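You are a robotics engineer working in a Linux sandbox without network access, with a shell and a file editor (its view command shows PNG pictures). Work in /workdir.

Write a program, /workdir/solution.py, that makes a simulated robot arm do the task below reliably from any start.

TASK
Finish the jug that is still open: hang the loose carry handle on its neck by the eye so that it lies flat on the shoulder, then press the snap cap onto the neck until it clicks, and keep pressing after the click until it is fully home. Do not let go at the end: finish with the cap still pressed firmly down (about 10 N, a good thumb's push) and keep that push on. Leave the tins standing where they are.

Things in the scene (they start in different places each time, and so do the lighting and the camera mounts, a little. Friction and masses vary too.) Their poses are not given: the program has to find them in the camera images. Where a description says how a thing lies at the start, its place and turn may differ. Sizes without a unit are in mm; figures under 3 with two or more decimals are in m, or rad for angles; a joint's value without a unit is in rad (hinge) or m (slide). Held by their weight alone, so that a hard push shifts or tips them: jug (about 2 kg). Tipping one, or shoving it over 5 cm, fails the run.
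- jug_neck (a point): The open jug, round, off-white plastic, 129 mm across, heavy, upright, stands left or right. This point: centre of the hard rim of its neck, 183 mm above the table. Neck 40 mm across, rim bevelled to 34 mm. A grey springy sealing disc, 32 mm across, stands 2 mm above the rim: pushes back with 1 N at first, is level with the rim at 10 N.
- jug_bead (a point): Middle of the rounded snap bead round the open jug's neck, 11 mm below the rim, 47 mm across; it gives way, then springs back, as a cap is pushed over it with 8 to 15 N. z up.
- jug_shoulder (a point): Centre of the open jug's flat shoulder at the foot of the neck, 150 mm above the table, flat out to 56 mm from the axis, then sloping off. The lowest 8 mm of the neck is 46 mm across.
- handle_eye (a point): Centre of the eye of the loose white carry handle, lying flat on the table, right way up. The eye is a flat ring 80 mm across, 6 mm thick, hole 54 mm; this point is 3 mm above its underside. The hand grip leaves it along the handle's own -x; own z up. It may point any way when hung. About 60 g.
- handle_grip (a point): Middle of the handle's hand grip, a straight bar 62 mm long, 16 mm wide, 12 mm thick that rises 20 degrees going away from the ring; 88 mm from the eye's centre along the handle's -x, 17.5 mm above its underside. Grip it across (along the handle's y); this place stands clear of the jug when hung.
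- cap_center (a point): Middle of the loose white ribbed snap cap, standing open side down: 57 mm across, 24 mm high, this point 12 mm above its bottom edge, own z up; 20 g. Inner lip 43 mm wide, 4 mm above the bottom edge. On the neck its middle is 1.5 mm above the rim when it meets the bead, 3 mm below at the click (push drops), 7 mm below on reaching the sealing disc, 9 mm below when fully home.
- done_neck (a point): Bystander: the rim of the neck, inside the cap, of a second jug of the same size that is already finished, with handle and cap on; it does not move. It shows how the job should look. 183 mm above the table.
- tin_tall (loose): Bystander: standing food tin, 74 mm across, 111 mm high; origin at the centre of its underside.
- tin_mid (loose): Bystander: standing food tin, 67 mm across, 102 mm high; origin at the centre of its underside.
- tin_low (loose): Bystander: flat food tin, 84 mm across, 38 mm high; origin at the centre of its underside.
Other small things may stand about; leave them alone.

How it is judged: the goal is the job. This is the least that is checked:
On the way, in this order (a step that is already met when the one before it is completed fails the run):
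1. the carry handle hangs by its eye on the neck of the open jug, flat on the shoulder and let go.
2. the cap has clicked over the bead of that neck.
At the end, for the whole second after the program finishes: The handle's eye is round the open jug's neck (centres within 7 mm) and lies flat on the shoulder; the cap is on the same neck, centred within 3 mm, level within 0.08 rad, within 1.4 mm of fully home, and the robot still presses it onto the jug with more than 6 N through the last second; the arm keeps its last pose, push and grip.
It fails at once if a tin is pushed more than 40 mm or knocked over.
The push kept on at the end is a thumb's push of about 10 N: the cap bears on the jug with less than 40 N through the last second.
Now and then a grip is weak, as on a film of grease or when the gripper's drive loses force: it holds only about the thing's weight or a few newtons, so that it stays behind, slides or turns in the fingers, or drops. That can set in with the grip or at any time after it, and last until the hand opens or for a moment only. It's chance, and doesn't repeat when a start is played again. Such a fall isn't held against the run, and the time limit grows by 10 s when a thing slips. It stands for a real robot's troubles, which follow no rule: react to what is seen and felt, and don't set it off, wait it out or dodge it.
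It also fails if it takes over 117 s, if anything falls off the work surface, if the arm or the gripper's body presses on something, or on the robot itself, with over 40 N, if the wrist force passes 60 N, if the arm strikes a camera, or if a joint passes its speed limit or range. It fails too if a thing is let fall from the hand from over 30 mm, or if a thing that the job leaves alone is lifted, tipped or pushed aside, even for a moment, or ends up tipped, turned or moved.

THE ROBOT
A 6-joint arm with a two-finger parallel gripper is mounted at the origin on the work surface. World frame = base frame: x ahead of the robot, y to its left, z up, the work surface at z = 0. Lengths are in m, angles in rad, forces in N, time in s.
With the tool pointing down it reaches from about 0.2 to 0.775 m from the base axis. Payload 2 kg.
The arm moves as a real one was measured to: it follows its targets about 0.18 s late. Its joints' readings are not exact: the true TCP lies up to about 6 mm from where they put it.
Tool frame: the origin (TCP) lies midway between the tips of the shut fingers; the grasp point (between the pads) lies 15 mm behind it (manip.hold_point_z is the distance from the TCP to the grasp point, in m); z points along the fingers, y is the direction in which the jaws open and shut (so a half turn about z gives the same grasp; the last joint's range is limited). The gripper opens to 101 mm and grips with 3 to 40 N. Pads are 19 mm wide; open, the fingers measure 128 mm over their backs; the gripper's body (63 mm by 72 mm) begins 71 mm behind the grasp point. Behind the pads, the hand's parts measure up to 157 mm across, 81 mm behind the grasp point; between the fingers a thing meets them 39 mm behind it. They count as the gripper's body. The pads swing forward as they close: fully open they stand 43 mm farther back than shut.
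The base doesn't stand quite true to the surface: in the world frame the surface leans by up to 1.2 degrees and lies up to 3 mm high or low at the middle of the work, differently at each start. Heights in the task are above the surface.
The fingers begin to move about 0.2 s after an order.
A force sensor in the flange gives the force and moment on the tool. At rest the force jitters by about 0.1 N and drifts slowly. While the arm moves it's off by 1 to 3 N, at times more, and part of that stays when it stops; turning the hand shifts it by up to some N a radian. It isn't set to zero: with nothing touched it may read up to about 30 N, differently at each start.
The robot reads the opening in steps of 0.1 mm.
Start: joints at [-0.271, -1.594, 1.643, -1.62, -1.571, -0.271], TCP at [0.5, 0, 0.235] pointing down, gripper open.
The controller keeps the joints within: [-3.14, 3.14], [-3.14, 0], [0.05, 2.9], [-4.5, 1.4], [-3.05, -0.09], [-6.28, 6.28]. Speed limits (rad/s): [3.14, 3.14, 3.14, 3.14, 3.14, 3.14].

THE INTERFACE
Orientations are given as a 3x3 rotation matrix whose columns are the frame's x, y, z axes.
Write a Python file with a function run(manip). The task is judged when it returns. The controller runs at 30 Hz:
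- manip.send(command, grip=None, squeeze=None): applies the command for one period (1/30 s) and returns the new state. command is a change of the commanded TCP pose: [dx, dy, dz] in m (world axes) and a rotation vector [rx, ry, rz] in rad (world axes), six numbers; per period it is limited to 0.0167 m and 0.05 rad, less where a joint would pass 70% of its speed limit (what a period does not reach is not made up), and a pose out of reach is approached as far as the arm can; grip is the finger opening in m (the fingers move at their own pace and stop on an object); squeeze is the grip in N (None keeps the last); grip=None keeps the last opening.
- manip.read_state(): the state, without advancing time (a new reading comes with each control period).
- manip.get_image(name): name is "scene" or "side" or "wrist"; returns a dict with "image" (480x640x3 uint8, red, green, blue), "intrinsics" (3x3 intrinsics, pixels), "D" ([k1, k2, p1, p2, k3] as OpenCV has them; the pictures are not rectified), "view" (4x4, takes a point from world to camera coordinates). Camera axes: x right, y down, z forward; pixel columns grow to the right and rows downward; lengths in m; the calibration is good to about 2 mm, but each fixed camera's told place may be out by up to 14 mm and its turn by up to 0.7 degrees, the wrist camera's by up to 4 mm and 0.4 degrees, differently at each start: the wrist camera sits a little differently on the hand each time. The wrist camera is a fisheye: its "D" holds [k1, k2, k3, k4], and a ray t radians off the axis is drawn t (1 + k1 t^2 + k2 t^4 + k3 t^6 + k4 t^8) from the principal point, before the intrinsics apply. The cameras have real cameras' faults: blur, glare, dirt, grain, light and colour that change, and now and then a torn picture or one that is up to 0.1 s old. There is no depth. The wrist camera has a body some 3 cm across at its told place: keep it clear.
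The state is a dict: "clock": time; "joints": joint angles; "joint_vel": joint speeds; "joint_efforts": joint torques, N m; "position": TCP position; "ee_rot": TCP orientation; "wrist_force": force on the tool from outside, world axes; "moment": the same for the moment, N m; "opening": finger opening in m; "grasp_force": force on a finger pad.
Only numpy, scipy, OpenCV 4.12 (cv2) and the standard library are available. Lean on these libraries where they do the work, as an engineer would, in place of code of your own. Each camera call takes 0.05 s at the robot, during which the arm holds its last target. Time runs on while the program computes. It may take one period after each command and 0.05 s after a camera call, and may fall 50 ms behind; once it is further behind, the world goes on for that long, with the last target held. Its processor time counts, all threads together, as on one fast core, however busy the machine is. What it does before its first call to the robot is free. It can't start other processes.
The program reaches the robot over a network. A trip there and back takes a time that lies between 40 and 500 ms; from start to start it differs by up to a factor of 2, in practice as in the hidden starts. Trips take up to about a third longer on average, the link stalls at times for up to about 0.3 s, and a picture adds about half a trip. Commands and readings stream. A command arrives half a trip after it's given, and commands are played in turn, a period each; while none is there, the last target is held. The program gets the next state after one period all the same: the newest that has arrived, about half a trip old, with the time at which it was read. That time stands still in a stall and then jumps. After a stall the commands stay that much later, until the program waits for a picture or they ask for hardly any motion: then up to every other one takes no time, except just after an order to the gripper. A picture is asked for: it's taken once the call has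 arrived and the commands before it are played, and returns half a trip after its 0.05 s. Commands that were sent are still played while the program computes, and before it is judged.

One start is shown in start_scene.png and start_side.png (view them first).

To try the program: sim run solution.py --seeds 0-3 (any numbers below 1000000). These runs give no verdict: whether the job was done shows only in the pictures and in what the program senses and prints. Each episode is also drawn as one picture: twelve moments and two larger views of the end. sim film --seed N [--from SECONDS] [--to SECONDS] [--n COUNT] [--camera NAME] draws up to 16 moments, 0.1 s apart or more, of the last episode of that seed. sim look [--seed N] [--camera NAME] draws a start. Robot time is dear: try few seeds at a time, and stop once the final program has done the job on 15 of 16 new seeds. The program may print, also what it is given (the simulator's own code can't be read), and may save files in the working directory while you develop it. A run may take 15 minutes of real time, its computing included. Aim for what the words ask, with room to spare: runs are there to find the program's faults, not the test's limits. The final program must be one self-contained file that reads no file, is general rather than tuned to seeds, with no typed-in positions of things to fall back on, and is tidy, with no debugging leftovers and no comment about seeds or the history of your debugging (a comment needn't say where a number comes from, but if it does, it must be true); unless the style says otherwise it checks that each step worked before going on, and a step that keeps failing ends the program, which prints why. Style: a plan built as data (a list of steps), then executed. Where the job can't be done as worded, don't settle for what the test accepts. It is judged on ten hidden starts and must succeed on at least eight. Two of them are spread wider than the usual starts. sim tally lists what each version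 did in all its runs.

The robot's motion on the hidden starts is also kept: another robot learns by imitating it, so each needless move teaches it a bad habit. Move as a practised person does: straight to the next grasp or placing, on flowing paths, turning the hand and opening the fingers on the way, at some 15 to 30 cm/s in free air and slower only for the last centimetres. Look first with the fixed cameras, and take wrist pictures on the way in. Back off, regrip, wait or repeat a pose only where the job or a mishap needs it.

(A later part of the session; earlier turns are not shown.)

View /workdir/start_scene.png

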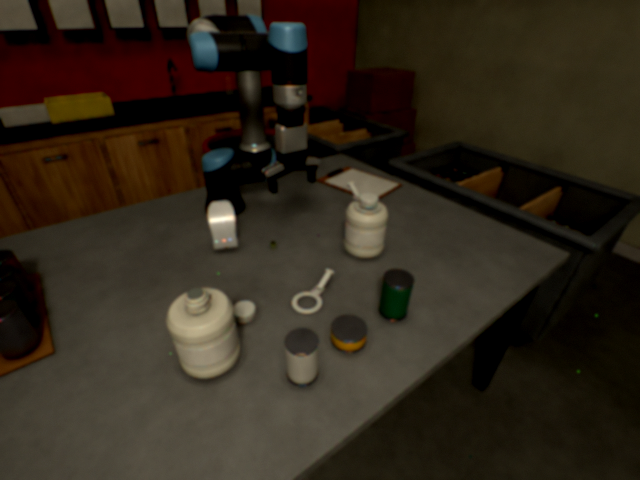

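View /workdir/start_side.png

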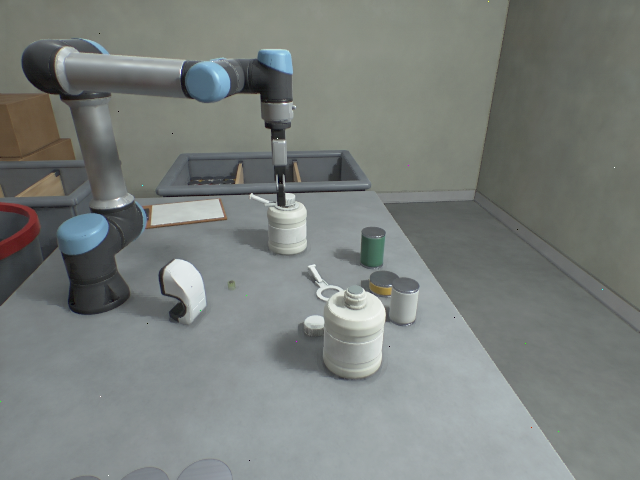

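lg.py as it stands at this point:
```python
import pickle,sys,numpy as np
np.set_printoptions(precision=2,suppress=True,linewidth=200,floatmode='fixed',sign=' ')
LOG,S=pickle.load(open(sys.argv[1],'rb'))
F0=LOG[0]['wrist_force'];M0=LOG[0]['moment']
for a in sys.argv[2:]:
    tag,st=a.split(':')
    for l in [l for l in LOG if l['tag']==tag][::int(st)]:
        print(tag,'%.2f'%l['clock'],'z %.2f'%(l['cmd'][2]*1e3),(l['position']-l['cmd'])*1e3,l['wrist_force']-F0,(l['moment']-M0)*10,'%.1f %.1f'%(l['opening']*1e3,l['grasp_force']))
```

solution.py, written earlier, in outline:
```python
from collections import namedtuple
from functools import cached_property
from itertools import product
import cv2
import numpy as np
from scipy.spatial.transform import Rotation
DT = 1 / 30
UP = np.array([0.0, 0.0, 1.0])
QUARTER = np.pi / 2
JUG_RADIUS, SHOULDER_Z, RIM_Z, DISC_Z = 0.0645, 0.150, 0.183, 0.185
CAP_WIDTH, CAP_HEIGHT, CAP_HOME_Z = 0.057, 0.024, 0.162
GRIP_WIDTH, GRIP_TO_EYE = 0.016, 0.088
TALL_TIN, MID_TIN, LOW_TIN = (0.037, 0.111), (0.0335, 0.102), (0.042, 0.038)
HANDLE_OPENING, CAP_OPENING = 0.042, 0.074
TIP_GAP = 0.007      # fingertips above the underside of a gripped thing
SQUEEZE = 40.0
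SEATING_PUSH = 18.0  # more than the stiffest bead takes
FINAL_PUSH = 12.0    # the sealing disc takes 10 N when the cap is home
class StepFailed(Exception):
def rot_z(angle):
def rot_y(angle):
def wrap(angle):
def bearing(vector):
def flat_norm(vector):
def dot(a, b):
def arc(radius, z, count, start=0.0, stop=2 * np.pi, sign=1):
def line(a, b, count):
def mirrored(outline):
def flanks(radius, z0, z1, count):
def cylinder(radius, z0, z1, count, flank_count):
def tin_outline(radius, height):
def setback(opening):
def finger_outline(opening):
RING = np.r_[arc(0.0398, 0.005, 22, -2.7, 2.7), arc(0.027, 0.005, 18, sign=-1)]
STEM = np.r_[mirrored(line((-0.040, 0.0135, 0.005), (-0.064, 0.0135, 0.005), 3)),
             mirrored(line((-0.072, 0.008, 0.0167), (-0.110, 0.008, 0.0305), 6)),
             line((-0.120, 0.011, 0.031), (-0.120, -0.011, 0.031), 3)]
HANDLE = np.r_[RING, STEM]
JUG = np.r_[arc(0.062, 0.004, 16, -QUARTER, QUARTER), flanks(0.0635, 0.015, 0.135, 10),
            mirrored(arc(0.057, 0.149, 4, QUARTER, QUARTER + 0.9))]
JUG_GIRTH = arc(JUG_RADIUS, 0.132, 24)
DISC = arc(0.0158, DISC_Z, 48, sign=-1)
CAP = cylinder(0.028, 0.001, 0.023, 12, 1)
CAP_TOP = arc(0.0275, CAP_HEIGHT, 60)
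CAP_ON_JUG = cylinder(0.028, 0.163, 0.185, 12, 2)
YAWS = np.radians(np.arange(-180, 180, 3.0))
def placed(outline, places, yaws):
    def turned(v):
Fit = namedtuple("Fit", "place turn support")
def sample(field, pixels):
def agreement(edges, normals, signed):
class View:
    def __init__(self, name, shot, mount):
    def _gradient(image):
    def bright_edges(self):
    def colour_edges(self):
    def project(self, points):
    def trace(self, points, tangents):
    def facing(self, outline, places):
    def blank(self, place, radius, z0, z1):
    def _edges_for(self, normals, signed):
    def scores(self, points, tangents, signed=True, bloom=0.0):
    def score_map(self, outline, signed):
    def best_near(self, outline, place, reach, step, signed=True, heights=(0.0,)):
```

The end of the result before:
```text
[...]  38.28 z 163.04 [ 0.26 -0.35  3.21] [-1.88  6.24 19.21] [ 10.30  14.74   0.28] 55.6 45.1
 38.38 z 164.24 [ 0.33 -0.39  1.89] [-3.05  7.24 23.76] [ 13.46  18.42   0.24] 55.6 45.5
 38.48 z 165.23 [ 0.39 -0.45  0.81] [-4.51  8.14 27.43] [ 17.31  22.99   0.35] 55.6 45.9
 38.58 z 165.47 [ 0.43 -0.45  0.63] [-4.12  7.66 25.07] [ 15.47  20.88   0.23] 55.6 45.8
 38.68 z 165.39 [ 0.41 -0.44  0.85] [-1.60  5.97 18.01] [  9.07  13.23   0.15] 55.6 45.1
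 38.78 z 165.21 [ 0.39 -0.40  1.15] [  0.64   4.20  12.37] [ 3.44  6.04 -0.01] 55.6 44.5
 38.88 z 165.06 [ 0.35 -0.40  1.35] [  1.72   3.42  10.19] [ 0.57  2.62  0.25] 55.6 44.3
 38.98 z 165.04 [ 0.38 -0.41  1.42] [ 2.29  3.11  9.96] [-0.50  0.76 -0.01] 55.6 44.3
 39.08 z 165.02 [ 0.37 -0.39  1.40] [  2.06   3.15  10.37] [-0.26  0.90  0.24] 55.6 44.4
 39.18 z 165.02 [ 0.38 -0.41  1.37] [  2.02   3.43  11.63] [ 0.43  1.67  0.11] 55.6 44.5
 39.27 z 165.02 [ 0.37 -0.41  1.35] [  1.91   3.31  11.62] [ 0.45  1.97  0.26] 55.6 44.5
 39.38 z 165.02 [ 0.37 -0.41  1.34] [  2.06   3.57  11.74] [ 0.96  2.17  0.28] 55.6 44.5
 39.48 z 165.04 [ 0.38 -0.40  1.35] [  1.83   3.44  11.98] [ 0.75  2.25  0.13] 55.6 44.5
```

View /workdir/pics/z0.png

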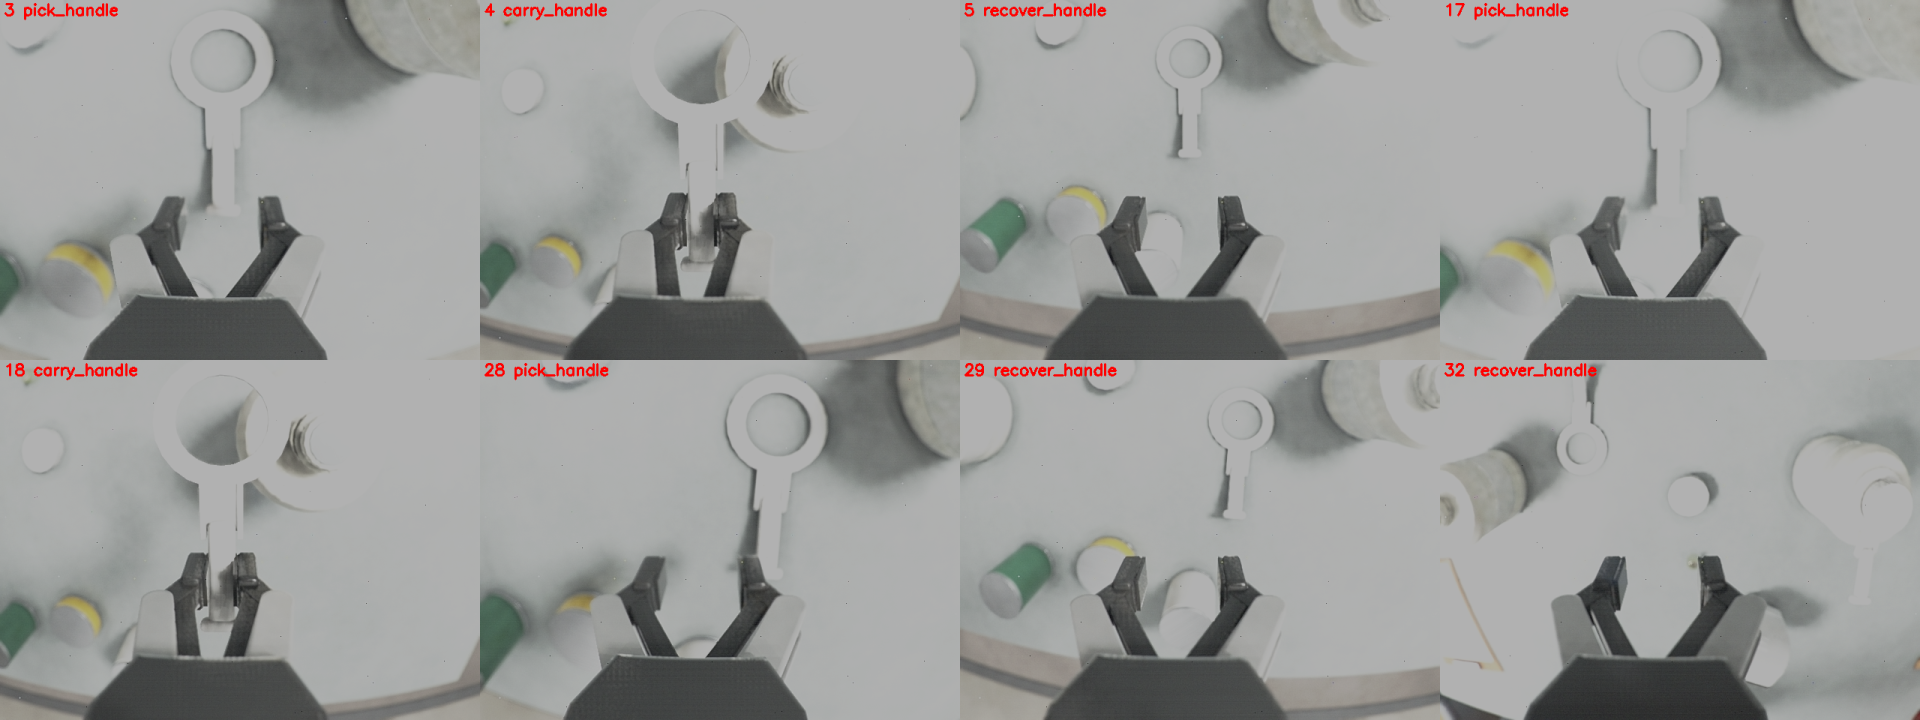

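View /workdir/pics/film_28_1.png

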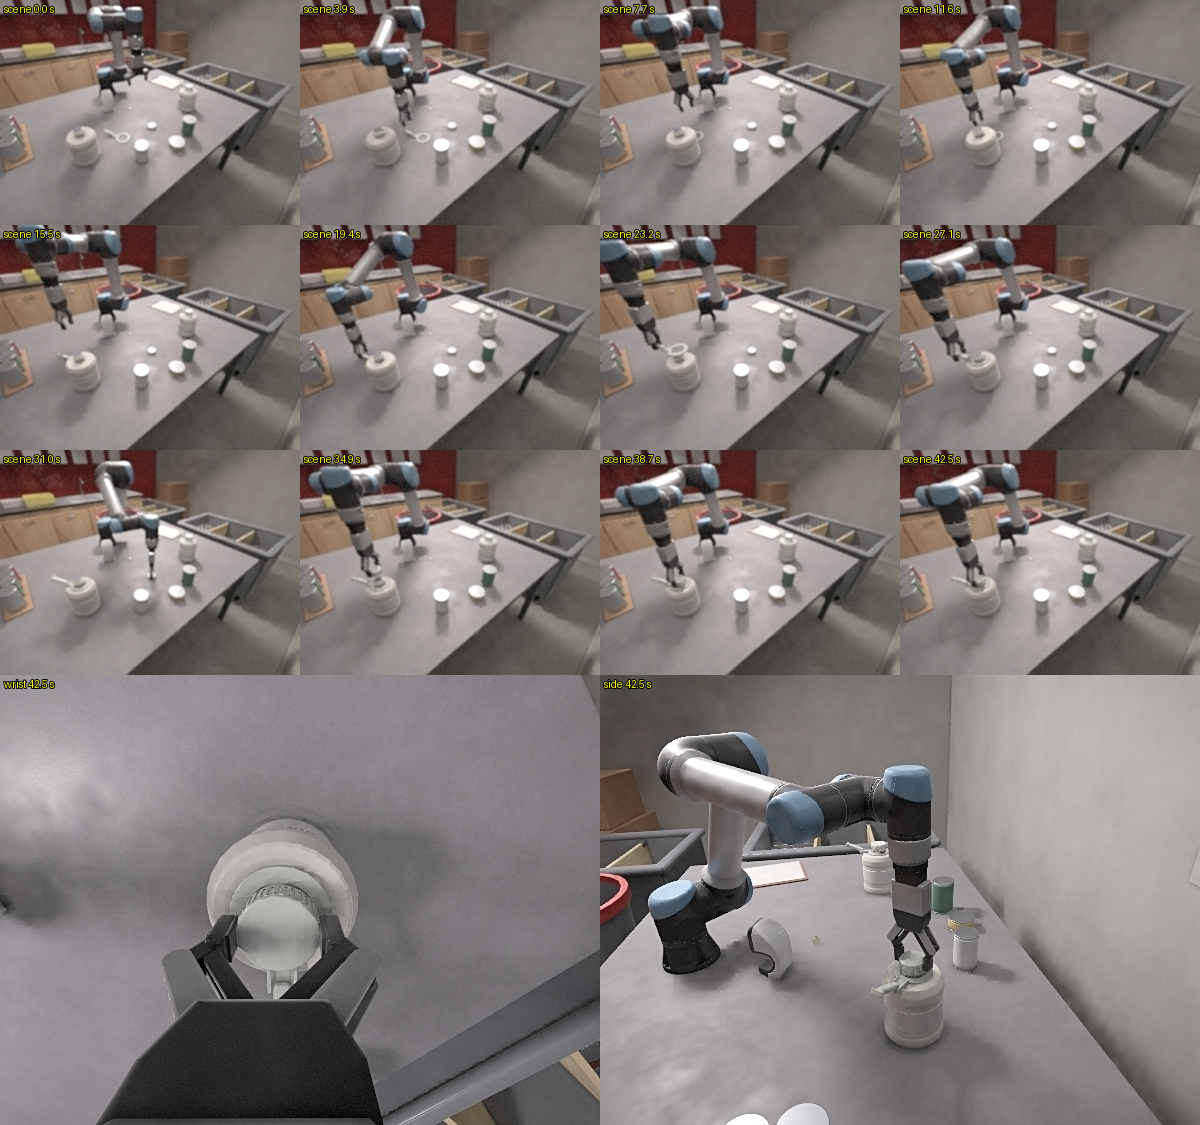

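```bash
cd /workdir; cat > lg2.py <<'E'
import pickle,sys,numpy as np
np.set_printoptions(precision=2,suppress=True,linewidth=200)
for f in sys.argv[1:]:
    LOG,S=pickle.load(open(f,'rb'));print(f);last=(0,0,'')
    for l in LOG:
        o,g=l['opening']*1e3,l['grasp_force']
        if (g>0 or last[1]>0) and (abs(g-last[1])>2.5 or abs(o-last[0])>.5) or l['tag']!=last[2]:
            print('  %.2f %-14s z %.0f open %.1f force %.1f'%(l['clock'],l['tag'],l['position'][2]*1e3,o,g));last=(o,g,l['tag'])
E
python3 lg2.py data/ex_6199.pkl; python3 lg2.py data/ex_83006.pkl | head -60; python3 - <<'E'
import pickle,numpy as np
np.set_printoptions(precision=3,suppress=True,linewidth=200)
LOG,S=pickle.load(open('/workdir/data/ex_83006.pkl','rb'))
for l in [l for l in LOG if 33<l['clock']<52][::15]: print('%.1f'%l['clock'],l['cmd'],'%.2f'%l['yaw'],l['position'],l['joints'])
E
python3 lg.py data/ex_6199.pkl lower_handle:5 | cut -c13-
```

```text
data/ex_6199.pkl
  1.97 pick_handle    z 235 open 100.7 force 0.0
  5.38 pick_handle    z 9 open 14.3 force 36.1
  5.41 carry_handle   z 9 open 14.3 force 36.2
  8.24 lower_handle   z 227 open 14.3 force 35.3
  12.75 recover_handle z 165 open 14.3 force 35.5
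  14.98 recover_handle z 163 open 16.4 force 4.8
  15.02 recover_handle z 162 open 15.3 force 12.6
  15.05 recover_handle z 162 open 15.8 force 5.3
  17.35 recover_handle z 13 open 13.7 force 42.6
  17.55 recover_handle z 13 open 17.9 force 0.0
  20.90 pick_handle    z 240 open 42.0 force 0.0
  24.11 pick_handle    z 8 open 14.3 force 36.2
  24.14 carry_handle   z 9 open 14.3 force 36.2
  24.73 carry_handle   z 21 open 14.8 force 26.0
  24.77 carry_handle   z 26 open 14.2 force 31.3
  24.81 carry_handle   z 30 open 13.9 force 42.7
  26.98 lower_handle   z 234 open 13.9 force 42.7
  31.04 let_handle_go  z 180 open 13.9 force 42.9
  31.44 let_handle_go  z 180 open 14.8 force 27.7
  31.48 let_handle_go  z 180 open 17.9 force 0.0
  31.88 pick_cap       z 180 open 42.0 force 0.0
  35.92 pick_cap       z 8 open 57.4 force 1.0
  35.95 pick_cap       z 8 open 55.6 force 36.4
  35.98 carry_cap      z 8 open 55.4 force 39.4
  38.44 press_cap      z 218 open 55.3 force 41.2
  42.21 press_cap      z 175 open 55.1 force 43.7
  43.91 after          z 175 open 55.1 force 44.0
data/ex_83006.pkl
  1.79 pick_handle    z 235 open 100.7 force 0.0
  6.87 pick_handle    z 16 open 15.2 force 17.0
  6.90 pick_handle    z 16 open 14.3 force 36.6
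  6.93 carry_handle   z 16 open 14.3 force 36.6
  9.07 recover_handle z 226 open 14.3 force 36.0
  10.33 recover_handle z 174 open 17.7 force 0.0
  10.37 recover_handle z 172 open 15.8 force 4.7
  12.67 recover_handle z 20 open 13.9 force 42.6
  12.87 recover_handle z 20 open 16.2 force 0.1
  12.90 recover_handle z 20 open 20.0 force 0.0
  25.95 pick_handle    z 300 open 42.0 force 0.0
  31.30 pick_handle    z 16 open 14.3 force 36.7
  31.33 carry_handle   z 16 open 14.3 force 36.6
  31.50 carry_handle   z 16 open 14.8 force 26.2
  31.53 carry_handle   z 16 open 14.9 force 22.4
  31.93 carry_handle   z 26 open 15.0 force 19.8
  31.97 carry_handle   z 29 open 13.9 force 42.8
  33.48 recover_handle z 226 open 13.9 force 42.8
  34.74 recover_handle z 174 open 19.1 force 0.0
  34.77 recover_handle z 172 open 15.8 force 4.5
  37.08 recover_handle z 21 open 13.7 force 41.4
  37.27 recover_handle z 20 open 16.1 force 1.0
  37.31 recover_handle z 20 open 19.8 force 0.0
  47.36 pick_handle    z 300 open 42.0 force 0.0
  52.52 recover_handle z 15 open 2.1 force 0.0
  63.00 pick_handle    z 300 open 42.0 force 0.0
  68.05 recover_handle z 15 open 2.1 force 0.0
  78.55 pick_handle    z 300 open 42.0 force 0.0
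  83.65 recover_handle z 15 open 2.1 force 0.0
  94.14 pick_handle    z 300 open 42.0 force 0.0
  99.19 after          z 15 open 2.1 force 0.0
33.5 [0.53  0.284 0.226] -3.14 [0.53  0.284 0.226] [ 0.268 -1.346  1.393 -1.617 -1.571  3.411]
34.0 [0.527 0.253 0.237] -3.14 [0.53  0.284 0.234] [ 0.268 -1.347  1.372 -1.595 -1.571  3.411]
34.5 [0.523 0.195 0.168] -3.14 [0.526 0.227 0.207] [ 0.172 -1.412  1.519 -1.678 -1.571  3.315]
35.0 [0.551 0.195 0.132] -3.14 [0.524 0.196 0.167] [ 0.115 -1.429  1.644 -1.786 -1.571  3.258]
35.5 [0.58  0.195 0.09 ] -3.14 [0.564 0.195 0.114] [ 0.107 -1.309  1.635 -1.897 -1.571  3.249]
36.0 [0.598 0.195 0.06 ] -3.14 [0.586 0.195 0.081] [ 0.103 -1.235  1.626 -1.962 -1.571  3.246]
36.5 [0.61  0.195 0.027] -3.14 [0.602 0.195 0.051] [ 0.1   -1.171  1.621 -2.02  -1.571  3.243]
37.0 [0.611 0.195 0.02 ] -3.14 [0.61  0.195 0.022] [ 0.099 -1.123  1.631 -2.078 -1.571  3.241]
37.5 [0.611 0.195 0.022] -3.14 [0.611 0.195 0.02 ] [ 0.098 -1.12   1.632 -2.083 -1.571  3.241]
38.0 [0.611 0.195 0.06 ] -3.14 [0.611 0.195 0.038] [ 0.099 -1.14   1.609 -2.039 -1.571  3.241]
38.5 [0.611 0.195 0.143] -3.14 [0.611 0.195 0.071] [ 0.098 -1.173  1.565 -1.962 -1.571  3.241]
39.0 [0.611 0.195 0.239] -3.14 [0.612 0.195 0.182] [ 0.099 -1.238  1.364 -1.697 -1.571  3.241]
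40.6 [0.61  0.194 0.24 ] -3.16 [0.611 0.195 0.24 ] [ 0.099 -1.248  1.229 -1.552 -1.571  3.241]
41.1 [0.589 0.177 0.25 ] -3.67 [0.605 0.191 0.242] [ 0.092 -1.263  1.243 -1.551 -1.571  3.363]
41.6 [0.563 0.155 0.263] -4.32 [0.581 0.171 0.254] [ 0.062 -1.336  1.307 -1.543 -1.571  3.928]
42.1 [0.536 0.133 0.275] -4.97 [0.555 0.149 0.266] [ 0.026 -1.412  1.369 -1.527 -1.571  4.541]
42.6 [0.51  0.111 0.287] -5.62 [0.529 0.127 0.279] [-0.014 -1.487  1.421 -1.505 -1.571  5.151]
43.1 [0.486 0.091 0.299] -6.22 [0.502 0.105 0.291] [-0.059 -1.559  1.465 -1.477 -1.571  5.756]
43.6 [0.483 0.089 0.3  ] -6.28 [0.484 0.09  0.3  ] [-0.092 -1.607  1.491 -1.455 -1.571  6.169]
45.3 [0.514 0.146 0.3  ] -6.28 [0.486 0.094 0.3  ] [-0.082 -1.6    1.484 -1.454 -1.571  6.201]
45.8 [0.562 0.237 0.3  ] -6.28 [0.533 0.158 0.3  ] [ 0.032 -1.455  1.331 -1.446 -1.55   6.28 ]
47.5 [0.563 0.239 0.299] -6.27 [0.565 0.191 0.3  ] [ 0.074 -1.359  1.219 -1.431 -1.527  6.28 ]
48.0 [0.57  0.232 0.268] -5.81 [0.567 0.189 0.294] [ 0.072 -1.355  1.229 -1.441 -1.528  6.181]
48.5 [0.579 0.223 0.226] -5.17 [0.575 0.181 0.256] [ 0.062 -1.328  1.286 -1.502 -1.537  5.605]
49.0 [0.588 0.215 0.184] -4.53 [0.584 0.172 0.214] [ 0.059 -1.296  1.349 -1.583 -1.56   4.964]
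49.5 [0.597 0.206 0.142] -3.89 [0.593 0.164 0.171] [ 0.058 -1.267  1.42  -1.684 -1.587  4.326]
50.0 [0.606 0.197 0.101] -3.27 [0.602 0.155 0.129] [ 0.054 -1.24   1.499 -1.808 -1.608  3.684]
50.5 [0.608 0.195 0.092] -3.14 [0.609 0.147 0.095] [ 0.045 -1.218  1.565 -1.917 -1.614  3.16 ]
51.4 [0.611 0.194 0.047] -3.14 [0.61  0.147 0.09 ] [ 0.044 -1.213  1.573 -1.933 -1.614  3.112]
51.9 [0.611 0.194 0.015] -3.14 [0.613 0.146 0.029] [ 0.043 -1.148  1.65  -2.074 -1.614  3.113]
 8.24 z 227.34 [ 0.06 -0.15 -0.06] [ 0.05  0.38 -0.60] [-0.52  1.93 -0.48] 14.3 35.3
 8.42 z 228.15 [ 4.82 -5.38 -0.86] [ 0.07  0.31 -0.60] [-0.49  1.95 -0.38] 14.3 35.3
 8.57 z 229.43 [ 21.45 -23.70  -2.12] [ 0.37 -0.01 -1.12] [-0.89  1.84 -0.63] 14.3 35.3
 8.74 z 224.78 [ 38.88 -42.94   3.14] [ 1.76 -0.06 -1.46] [-1.41  1.35 -0.43] 14.3 35.3
 8.92 z 212.07 [ 30.82 -33.75  16.72] [ 0.30  0.27 -0.78] [-0.82  1.61 -0.43] 14.3 35.3
 9.07 z 201.96 [ 12.77 -13.59  23.35] [-0.56  0.50 -0.09] [ 0.40  2.67 -0.59] 14.3 35.3
 9.25 z 191.96 [ 2.45 -2.53 22.62] [ 0.42  1.40 -0.53] [-0.11  2.55 -0.44] 14.3 35.3
 9.42 z 181.96 [ 0.43 -0.43 22.15] [-0.32  0.87  0.05] [-0.39  1.97 -0.35] 14.3 35.3
 9.57 z 172.86 [ 0.08 -0.09 21.64] [ 0.42  0.02 -0.42] [-0.63  2.11 -0.37] 14.3 35.3
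 9.74 z 170.65 [ 0.04 -0.02 13.85] [ 0.76  0.49 -0.62] [-0.50  2.32 -0.32] 14.3 35.3
 9.91 z 170.65 [-0.06 -0.02  4.84] [ 0.17  0.03 -0.68] [-0.55  1.92 -0.59] 14.3 35.3
 10.07 z 171.13 [-0.07 -0.04  0.39] [ 0.09  0.58 -0.29] [-0.51  2.10 -0.63] 14.3 35.3
 10.24 z 169.97 [-0.06 -0.03  0.84] [ 0.23  0.64 -0.29] [-0.60  2.00 -0.49] 14.3 35.3
 10.41 z 170.04 [-0.00 -0.02  0.93] [ 0.19  0.78 -0.14] [-0.51  2.14 -0.39] 14.3 35.3
 10.57 z 169.48 [-0.04 -0.03  0.72] [ 0.24  0.66 -0.49] [-0.52  2.11 -0.55] 14.3 35.3
 10.74 z 169.05 [-0.03 -0.01  0.94] [ 0.10  0.85 -0.39] [-0.63  2.00 -0.42] 14.3 35.3
 10.91 z 168.76 [-0.02 -0.02  0.82] [ 0.20  0.30 -0.33] [-0.51  2.02 -0.41] 14.3 35.3
 11.07 z 168.30 [-0.03 -0.02  0.84] [ 0.39  0.46 -0.17] [-0.43  1.94 -0.56] 14.3 35.3
 11.24 z 167.96 [-0.03 -0.03  0.84] [ 0.15  0.42 -0.01] [-0.78  2.03 -0.41] 14.3 35.3
 11.42 z 167.56 [-0.02 -0.02  0.80] [ 0.36  0.62 -0.01] [-0.50  2.00 -0.49] 14.3 35.3
 11.57 z 167.17 [-0.03 -0.03  0.83] [ 0.22  0.34 -0.12] [-0.49  2.06 -0.50] 14.3 35.3
 11.75 z 166.80 [-0.03 -0.03  0.78] [ 0.34  0.53 -0.02] [-0.63  2.05 -0.39] 14.3 35.3
 11.92 z 166.41 [-0.02 -0.05  0.78] [ 0.13  0.67  0.22] [-0.71  2.03 -0.55] 14.3 35.3
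 12.07 z 166.04 [-0.03 -0.04  0.81] [ 0.39  0.53 -0.17] [-0.56  1.82 -0.52] 14.3 35.3
 12.25 z 165.65 [-0.03 -0.03  0.82] [ 0.50  0.58 -0.02] [-0.49  2.16 -0.60] 14.3 35.3
 12.41 z 165.28 [-0.02 -0.02  0.83] [ 0.04  0.62  0.34] [-0.65  2.21 -0.41] 14.3 35.3
 12.58 z 164.98 [ 0.01 -0.02  0.76] [-0.03  0.14  0.69] [-0.68  2.60 -0.28] 14.3 35.4
 26.98 z 233.77 [ 0.06 -0.15 -0.08] [-0.43 -0.18 -0.58] [-0.47  2.07 -0.53] 13.9 42.7
 27.13 z 235.07 [ 4.29 -5.73 -1.39] [-0.21 -0.15 -0.49] [-0.48  1.92 -0.69] 13.9 42.7
 27.31 z 238.37 [ 19.11 -25.31  -4.63] [-0.13 -0.03 -0.45] [-0.72  1.62 -0.49] 13.9 42.7
 27.48 z 237.47 [ 35.69 -47.20  -2.57] [ 0.74 -0.38 -1.42] [-1.45  1.38 -0.39] 13.9 42.7
 27.64 z 226.09 [ 31.01 -40.70  11.42] [ 0.65 -0.47 -1.17] [-1.07  1.57 -0.57] 13.9 42.7
 27.81 z 215.81 [ 13.13 -16.76  21.00] [-0.33 -0.93 -0.32] [ 0.35  2.63 -0.42] 13.9 42.7
 27.97 z 205.81 [ 3.13 -3.86 22.88] [ 0.67  1.41  0.01] [ 0.34  2.58 -0.34] 13.9 42.7
 28.14 z 195.81 [ 0.48 -0.59 22.07] [-0.09  0.19 -0.05] [-0.65  2.08 -0.41] 13.9 42.7
 28.31 z 186.33 [ 0.11 -0.10 21.53] [-0.40  0.54 -0.19] [-0.47  1.96 -0.46] 13.9 42.7
 28.48 z 183.36 [ 0.03 -0.01 14.47] [ 1.06  1.13 -0.15] [-0.53  2.05 -0.41] 13.9 42.7
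 28.64 z 183.36 [-0.02 -0.04  5.30] [ 0.83  0.67 -0.29] [-0.61  1.90 -0.53] 13.9 42.7
 28.81 z 184.15 [-0.07 -0.03  0.20] [ 0.69  0.66  0.26] [-0.71  1.79 -0.43] 13.9 42.7
 28.98 z 182.78 [-0.06 -0.03  0.80] [ 0.37  0.82 -0.01] [-0.60  2.10 -0.38] 13.9 42.7
 29.13 z 182.86 [-0.01 -0.01  0.97] [ 0.20  0.69  0.15] [-0.42  1.78 -0.40] 13.9 42.7
 29.31 z 182.32 [-0.05 -0.03  0.66] [ 0.05  0.71 -0.21] [-0.55  1.97 -0.36] 13.9 42.7
 29.48 z 181.89 [-0.02 -0.03  0.92] [ 0.02  0.93  0.07] [-0.54  1.86 -0.59] 13.9 42.7
 29.63 z 181.64 [-0.03 -0.02  0.76] [-0.27  0.57  0.03] [-0.72  2.20 -0.40] 13.9 42.7
 29.81 z 181.19 [-0.02 -0.02  0.80] [-0.43  0.51  0.59] [-0.72  2.31 -0.58] 13.9 42.7
 29.98 z 180.92 [-0.01 -0.01  0.81] [-0.88  0.16  1.01] [-0.79  2.51 -0.53] 13.9 42.7
 30.13 z 180.57 [ 0.01 -0.03  0.80] [-0.59  0.16  1.25] [-0.82  2.69 -0.41] 13.9 42.8
 30.31 z 180.30 [ 0.03 -0.00  0.78] [-0.76  0.03  1.51] [-0.91  2.71 -0.39] 13.9 42.8
 30.48 z 180.02 [ 0.02  0.01  0.73] [-1.12  0.02  1.93] [-1.35  3.25 -0.45] 13.9 42.8
 30.64 z 179.76 [ 0.03 -0.01  0.73] [-1.13 -0.04  2.14] [-1.39  3.19 -0.40] 13.9 42.8
 30.81 z 179.49 [ 0.06 -0.00  0.78] [-1.10 -0.04  2.28] [-1.25  3.26 -0.32] 13.9 42.9
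 30.98 z 179.27 [ 0.05  0.01  0.75] [-1.33 -0.05  2.51] [-1.20  3.32 -0.56] 13.9 42.9
```

```bash
cd /workdir; cat > touchtail.py <<'E'

def _touch(job,xy,z0):
    a=job.arm;job.go(np.r_[xy,z0+.012,a.yaw],drop=.02);a.look()
    zs=[]
    for _ in range(200):
        a.push_down(14,z0-.02);zs.append((a.tcp[2],a.force[2]))
        if a.force[2]>7:break
    z=[z for z,f in zs if f<1.5][-1];a.shift(.03*UP);return z
def _survey(job):
    a=job.arm;job.survey();a.fingers(0.002,10);out={}
    job.go(job.handle_grasp(.085));f=measure_handle(a.look(),job.eye,.024);job.eye=f.place
    side=min((job.eye+s*.062*rot_z(a.yaw)[:,1] for s in(1,-1)),key=lambda p:abs(p[1]))
    out['handle']=_touch(job,side[:2],f.place[2])
    job.go(np.r_[job.cap+[-.04,0,.085],0]);f=measure_cap(a.look(),job.cap)
    out['cap']=_touch(job,f.place[:2],f.place[2]+.024)-.024
    job.go(np.r_[job.jug+[-.076,-.08*np.sign(job.jug[1]),.222],0]);f=measure_jug(a.look(),job.jug,.045);job.jug=f.place
    job.go(np.r_[job.jug+[-.05,0,.207],0]);f=measure_jug(a.look(),job.jug,.01)
    out['jug']=_touch(job,f.place[:2],f.place[2]+.185)-.185
    print(out);job.truth=out
PLAN=[Step('s',_survey,None,None)]
E
cat solution.py devtail.py touchtail.py > dev.py; sim run dev.py --seeds 3,4,8,18,23 2>&1 | grep -v drawn
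python3 - <<'E'
import pickle,cv2,numpy as np
LOG,S=pickle.load(open('/workdir/data/ex_83006.pkl','rb'))
im=S[4]['image'][:240,260:520].astype(np.float32)
o=[cv2.resize(np.clip((x-140)*6,0,255).astype(np.uint8),None,fx=3,fy=3) for x in (im[...,::-1],im[...,[0,0,0]])]
cv2.imwrite('/workdir/pics/z.png',np.hstack(o))
E
```

View /workdir/pics/z.png

```text
seed 3: ran (30.1 s, 1.13 s of it while the program computed)
  peaks (forces smoothed over 0.04 s; joint_speed as a share of its limit): {'wrist_N': 21.49, 'joint_speed': 0.32}
  printed:
        #3 measure_handle [ 0.4514  0.1774 -0.0035] d [-0.6  0.1 -0.3] pitch -0.00 sup 0.89
        #5 measure_cap [0.6404 0.0118 0.0044] d [ 0.5 -0.6  3.5] pitch -0.00 sup 1.00
        #7 measure_jug [ 0.5307 -0.2179  0.0024] d [-4.7 -3.   5. ] pitch -0.00 sup 0.96
        #8 measure_jug [ 0.531  -0.2201  0.0032] d [ 0.3 -2.2  0.8] pitch -0.00 sup 0.90
    {'handle': np.float64(0.00027469032827123936), 'cap': np.float64(0.0026143705288725998), 'jug': np.float64(-0.0015551634963936745)}
    Done: the cap is home and held down with -1 N.
      after: Fz -1.4..-0.5 lat 1.1 tcp-jug [  0.3  -2.2 208.4] held None log 75491
seed 4: ran (34.05 s, 1.45 s of it while the program computed)
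  peaks (forces smoothed over 0.04 s; joint_speed as a share of its limit): {'wrist_N': 26.78, 'joint_speed': 0.38}
  printed:
        #3 measure_handle [ 0.5854 -0.116   0.0074] d [0.6 1.4 1.1] pitch -0.00 sup 0.80
        #5 measure_cap [0.6222 0.1627 0.0088] d [ 5.1 -1.   4.7] pitch 0.00 sup 1.00
        #7 measure_jug [0.53   0.3979 0.0096] d [14.7 -9.8  6.7] pitch 0.00 sup 0.94
        #8 measure_jug [0.5316 0.3995 0.0111] d [1.6 1.6 1.5] pitch 0.00 sup 0.94
    {'handle': np.float64(0.007475032136720386), 'cap': np.float64(0.006123748529175688), 'jug': np.float64(0.006419322108097758)}
    Done: the cap is home and held down with 2 N.
      after: Fz -0.9..-0.0 lat 0.9 tcp-jug [  1.6   1.5 208.7] held None log 187656
seed 8: ran (32.63 s, 1.23 s of it while the program computed)
  peaks (forces smoothed over 0.04 s; joint_speed as a share of its limit): {'wrist_N': 29.89, 'joint_speed': 0.37}
  printed:
        #3 measure_handle [0.4882 0.1513 0.0028] d [1.6 1.1 5.2] pitch -0.00 sup 0.82
        #5 measure_cap [ 0.664  -0.1689  0.01  ] d [-2.6  7.9 10.2] pitch 0.00 sup 0.93
        #7 measure_jug [0.4151 0.4151 0.0072] d [ 2.3 -2.6 10.3] pitch 0.00 sup 1.00
        #8 measure_jug [0.4163 0.417  0.0078] d [1.2 1.9 0.6] pitch 0.00 sup 1.00
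    {'handle': np.float64(0.0033799293429149883), 'cap': np.float64(0.004009877838335056), 'jug': np.float64(0.003842363070553634)}
    Done: the cap is home and held down with -1 N.
      after: Fz -1.2..-0.1 lat 1.5 tcp-jug [  1.1   1.9 208.9] held None log 3122
seed 18: ran (37.28 s, 1.32 s of it while the program computed)
  peaks (forces smoothed over 0.04 s; joint_speed as a share of its limit): {'wrist_N': 22.8, 'joint_speed': 0.42}
  printed:
        #3 measure_handle [ 0.569  -0.024   0.0051] d [-0.9 -7.8  3.3] pitch -0.00 sup 0.84
        #5 measure_cap [0.4542 0.135  0.0058] d [ 6.3 -8.2  4.5] pitch 0.00 sup 0.97
        #7 measure_jug [ 0.4763 -0.3627  0.0071] d [-4.8 -3.3  2.5] pitch 0.00 sup 1.00
        #8 measure_jug [ 0.4763 -0.3648  0.0053] d [-0.  -2.  -1.8] pitch 0.00 sup 0.94
    {'handle': np.float64(0.003654739109927368), 'cap': np.float64(0.002834813273517915), 'jug': np.float64(0.00251368436360766)}
    Done: the cap is home and held down with 2 N.
      after: Fz -1.0..0.1 lat 1.2 tcp-jug [ -0.1  -2.1 207.6] held None log 89213
seed 23: ran (32.67 s, 1.3 s of it while the program computed)
  peaks (forces smoothed over 0.04 s; joint_speed as a share of its limit): {'wrist_N': 28.3, 'joint_speed': 0.23}
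  printed:
        #3 measure_handle [ 0.5004 -0.186   0.0066] d [-2.4  2.4  2.1] pitch -0.00 sup 0.92
        #5 measure_cap [0.4819 0.1916 0.0129] d [ 6.8 -2.7 14.4] pitch 0.00 sup 0.90
        #7 measure_jug [0.6215 0.2811 0.0057] d [1.8 4.8 5.5] pitch -0.00 sup 1.00
        #8 measure_jug [0.6223 0.2826 0.0047] d [ 0.7  1.6 -0.9] pitch 0.00 sup 0.96
    {'handle': np.float64(0.007053781583752045), 'cap': np.float64(0.003223455952397862), 'jug': np.float64(0.004055222908620704)}
    Done: the cap is home and held down with -2 N.
      after: Fz -1.6..-0.6 lat 1.0 tcp-jug [  0.7   1.6 210.2] held None log 217733
5 run
```

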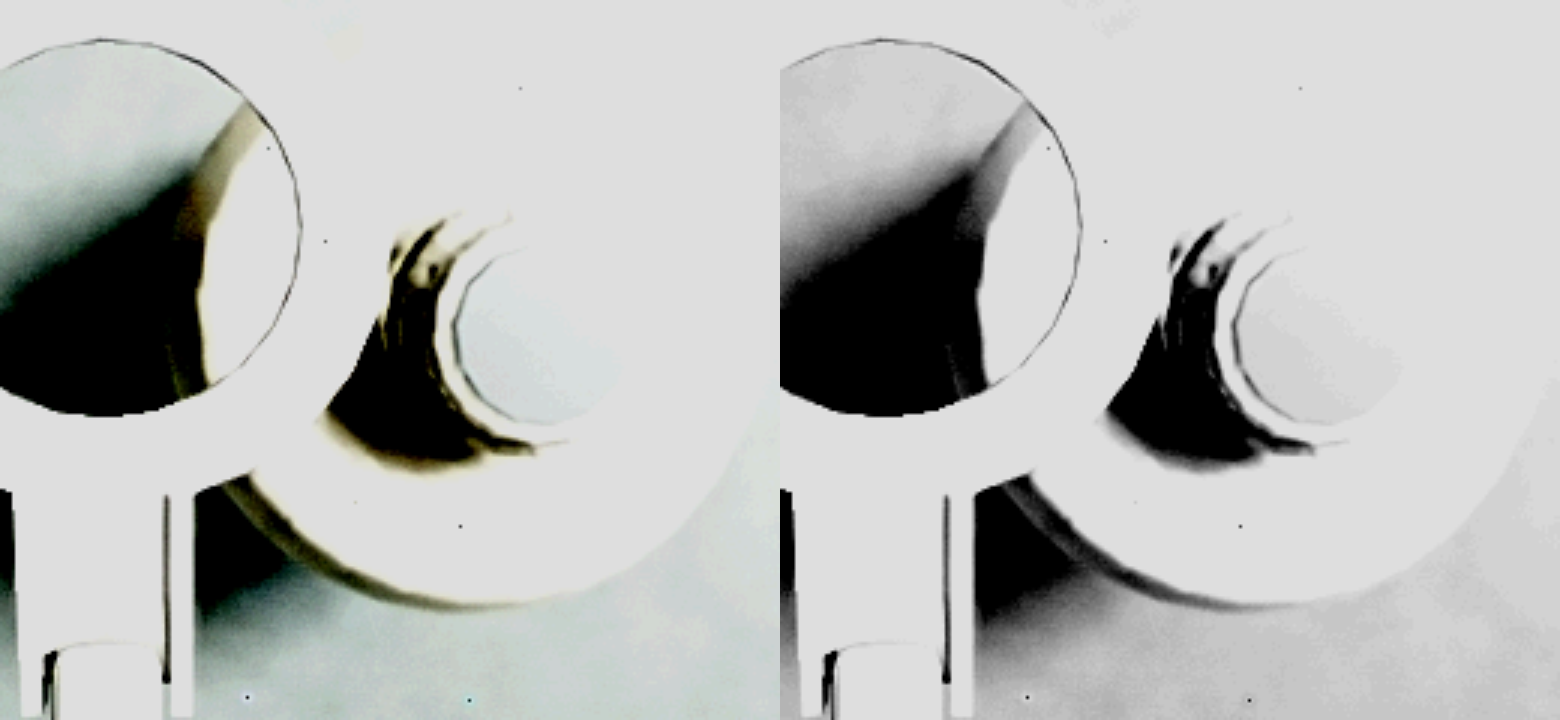

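```bash
cd /workdir; mkdir -p data/touch; for k in 75491 187656 3122 89213 217733; do mv data/ex_$k.pkl data/touch/; done; cp data/ex_83006.pkl data/burnt0.pkl; cat > t8.py <<'E'
from solution import *
import solution as S_
import pickle,glob
np.set_printoptions(precision=1,suppress=True,linewidth=200)
D=[pickle.load(open(f,'rb'))[1] for f in sorted(glob.glob('data/touch/*'))]
B=pickle.load(open('data/burnt0.pkl','rb'))[1]
print([np.percentile(S[5]['image'],99.9,axis=(0,1)) for S in D])
def V(sh,tf):
    v=View('wrist',sh,sh['mount']);c=cv2.medianBlur(sh['image'],3).astype(np.float32)
    v.grey=cv2.GaussianBlur(cv2.cvtColor(tf(c).astype(np.float32),cv2.COLOR_RGB2GRAY),(0,0),1.2);return v
TF={'id':lambda c:c,'pow2.2':lambda c:177*(c/177)**2.2,'log20':lambda c:-80*np.log(np.maximum(197-c,15)/197),'log6':lambda c:-55*np.log(np.maximum(183-c,4)/183),'log2':lambda c:-45*np.log(np.maximum(179-c,2)/179)}
for n,tf in TF.items():
    R=[];Su=[]
    for S in D:
        j=S[-1]['job'];t=j['truth']
        f=[measure_handle(V(S[3],tf),S[3]['job']['eye'],.024),measure_cap(V(S[5],tf),j['cap']),measure_jug(V(S[7],tf),j['jug'],.01),measure_jug(V(S[8],tf),j['jug'],.01)]
        R.append([(a.place[2]-t[k])*1e3 for a,k in zip(f,('handle','cap','jug','jug'))]);Su.append([a.support*10 for a in f])
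    R=np.array(R);print(n,R.T.ravel(),'\n   mean',R.mean(0),'std',R.std(0),'sup',np.mean(Su,0))
    for i in (4,18):
        f=measure_jug(V(B[i],tf),B[i]['job']['jug'],.045);print('     burnt',f.place*1e3,f.support)
E
python3 t8.py
```

```text
[array([175., 176., 176.]), array([177., 177., 177.]), array([177., 177., 177.]), array([162., 162., 162.]), array([174., 173., 170.])]
id [-0.1 -0.5 -0.6 -3.7  1.4  2.7  9.7  6.   1.8  3.   3.8  1.2  3.4  3.4  4.1  4.7  0.7  3.9  4.7  2.8] 
   mean [-0.7  4.6  3.2  3.4] std [1.7 2.9 1.  1.5] sup [8.5 9.6 9.8 9.5]
     burnt [458.3 355.3   5.3] 0.3958333333333333
     burnt [458.4 355.5   5.4] 0.4166666666666667
pow2.2 [ 0.1 -0.6 -0.1 -3.5  2.  -0.3  9.3  4.9 -1.9 -0.5  4.4  1.4  3.8  4.   4.7  5.4  1.3  4.4  5.2  3.1] 
   mean [-0.4  2.3  3.7  3.9] std [1.8 4.2 1.2 1.5] sup [8.3 9.5 9.8 9.5]
     burnt [458.2 355.1   6.1] 0.5208333333333334
     burnt [458.3 355.3   5.8] 0.5208333333333334
log20 [-0.   0.1 -0.2 -3.2  1.9  0.4  8.5  3.  -3.   0.7  4.4  2.   4.1  5.   4.9  5.8  1.7  4.9  5.1  2.9] 
   mean [-0.3  1.9  4.1  4.1] std [1.7 3.8 1.1 1.5] sup [8.3 9.7 9.7 9.5]
     burnt [458.2 355.1   6. ] 0.5208333333333334
     burnt [458.3 355.3   6. ] 0.5625
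log6 [-0.3 -0.1 -0.3 -3.6  1.9 -0.9  7.6  0.6 -4.5  0.5  4.7  3.4  4.5  5.2  5.9  5.8  2.5  5.3  5.2  3.4] 
   mean [-0.5  0.6  4.7  4.4] std [1.7 3.9 0.8 1.3] sup [8.1 9.7 9.4 9.5]
     burnt [458.2 354.9   6.9] 0.625
     burnt [458.2 355.3   6.2] 0.6458333333333334
log2 [-0.3  0.3 -0.3 -3.5  1.5 -0.7  6.8 -1.6 -5.   0.2  4.9  3.7  4.7  5.3  5.8  5.9  3.1  5.4  5.5  3.3] 
   mean [-0.5 -0.   4.9  4.6] std [1.7 3.8 0.7 1.2] sup [8.3 9.6 9.2 9.4]
     burnt [458.2 354.9   6.9] 0.6458333333333334
     burnt [458.2 355.2   6.2] 0.6666666666666666
```

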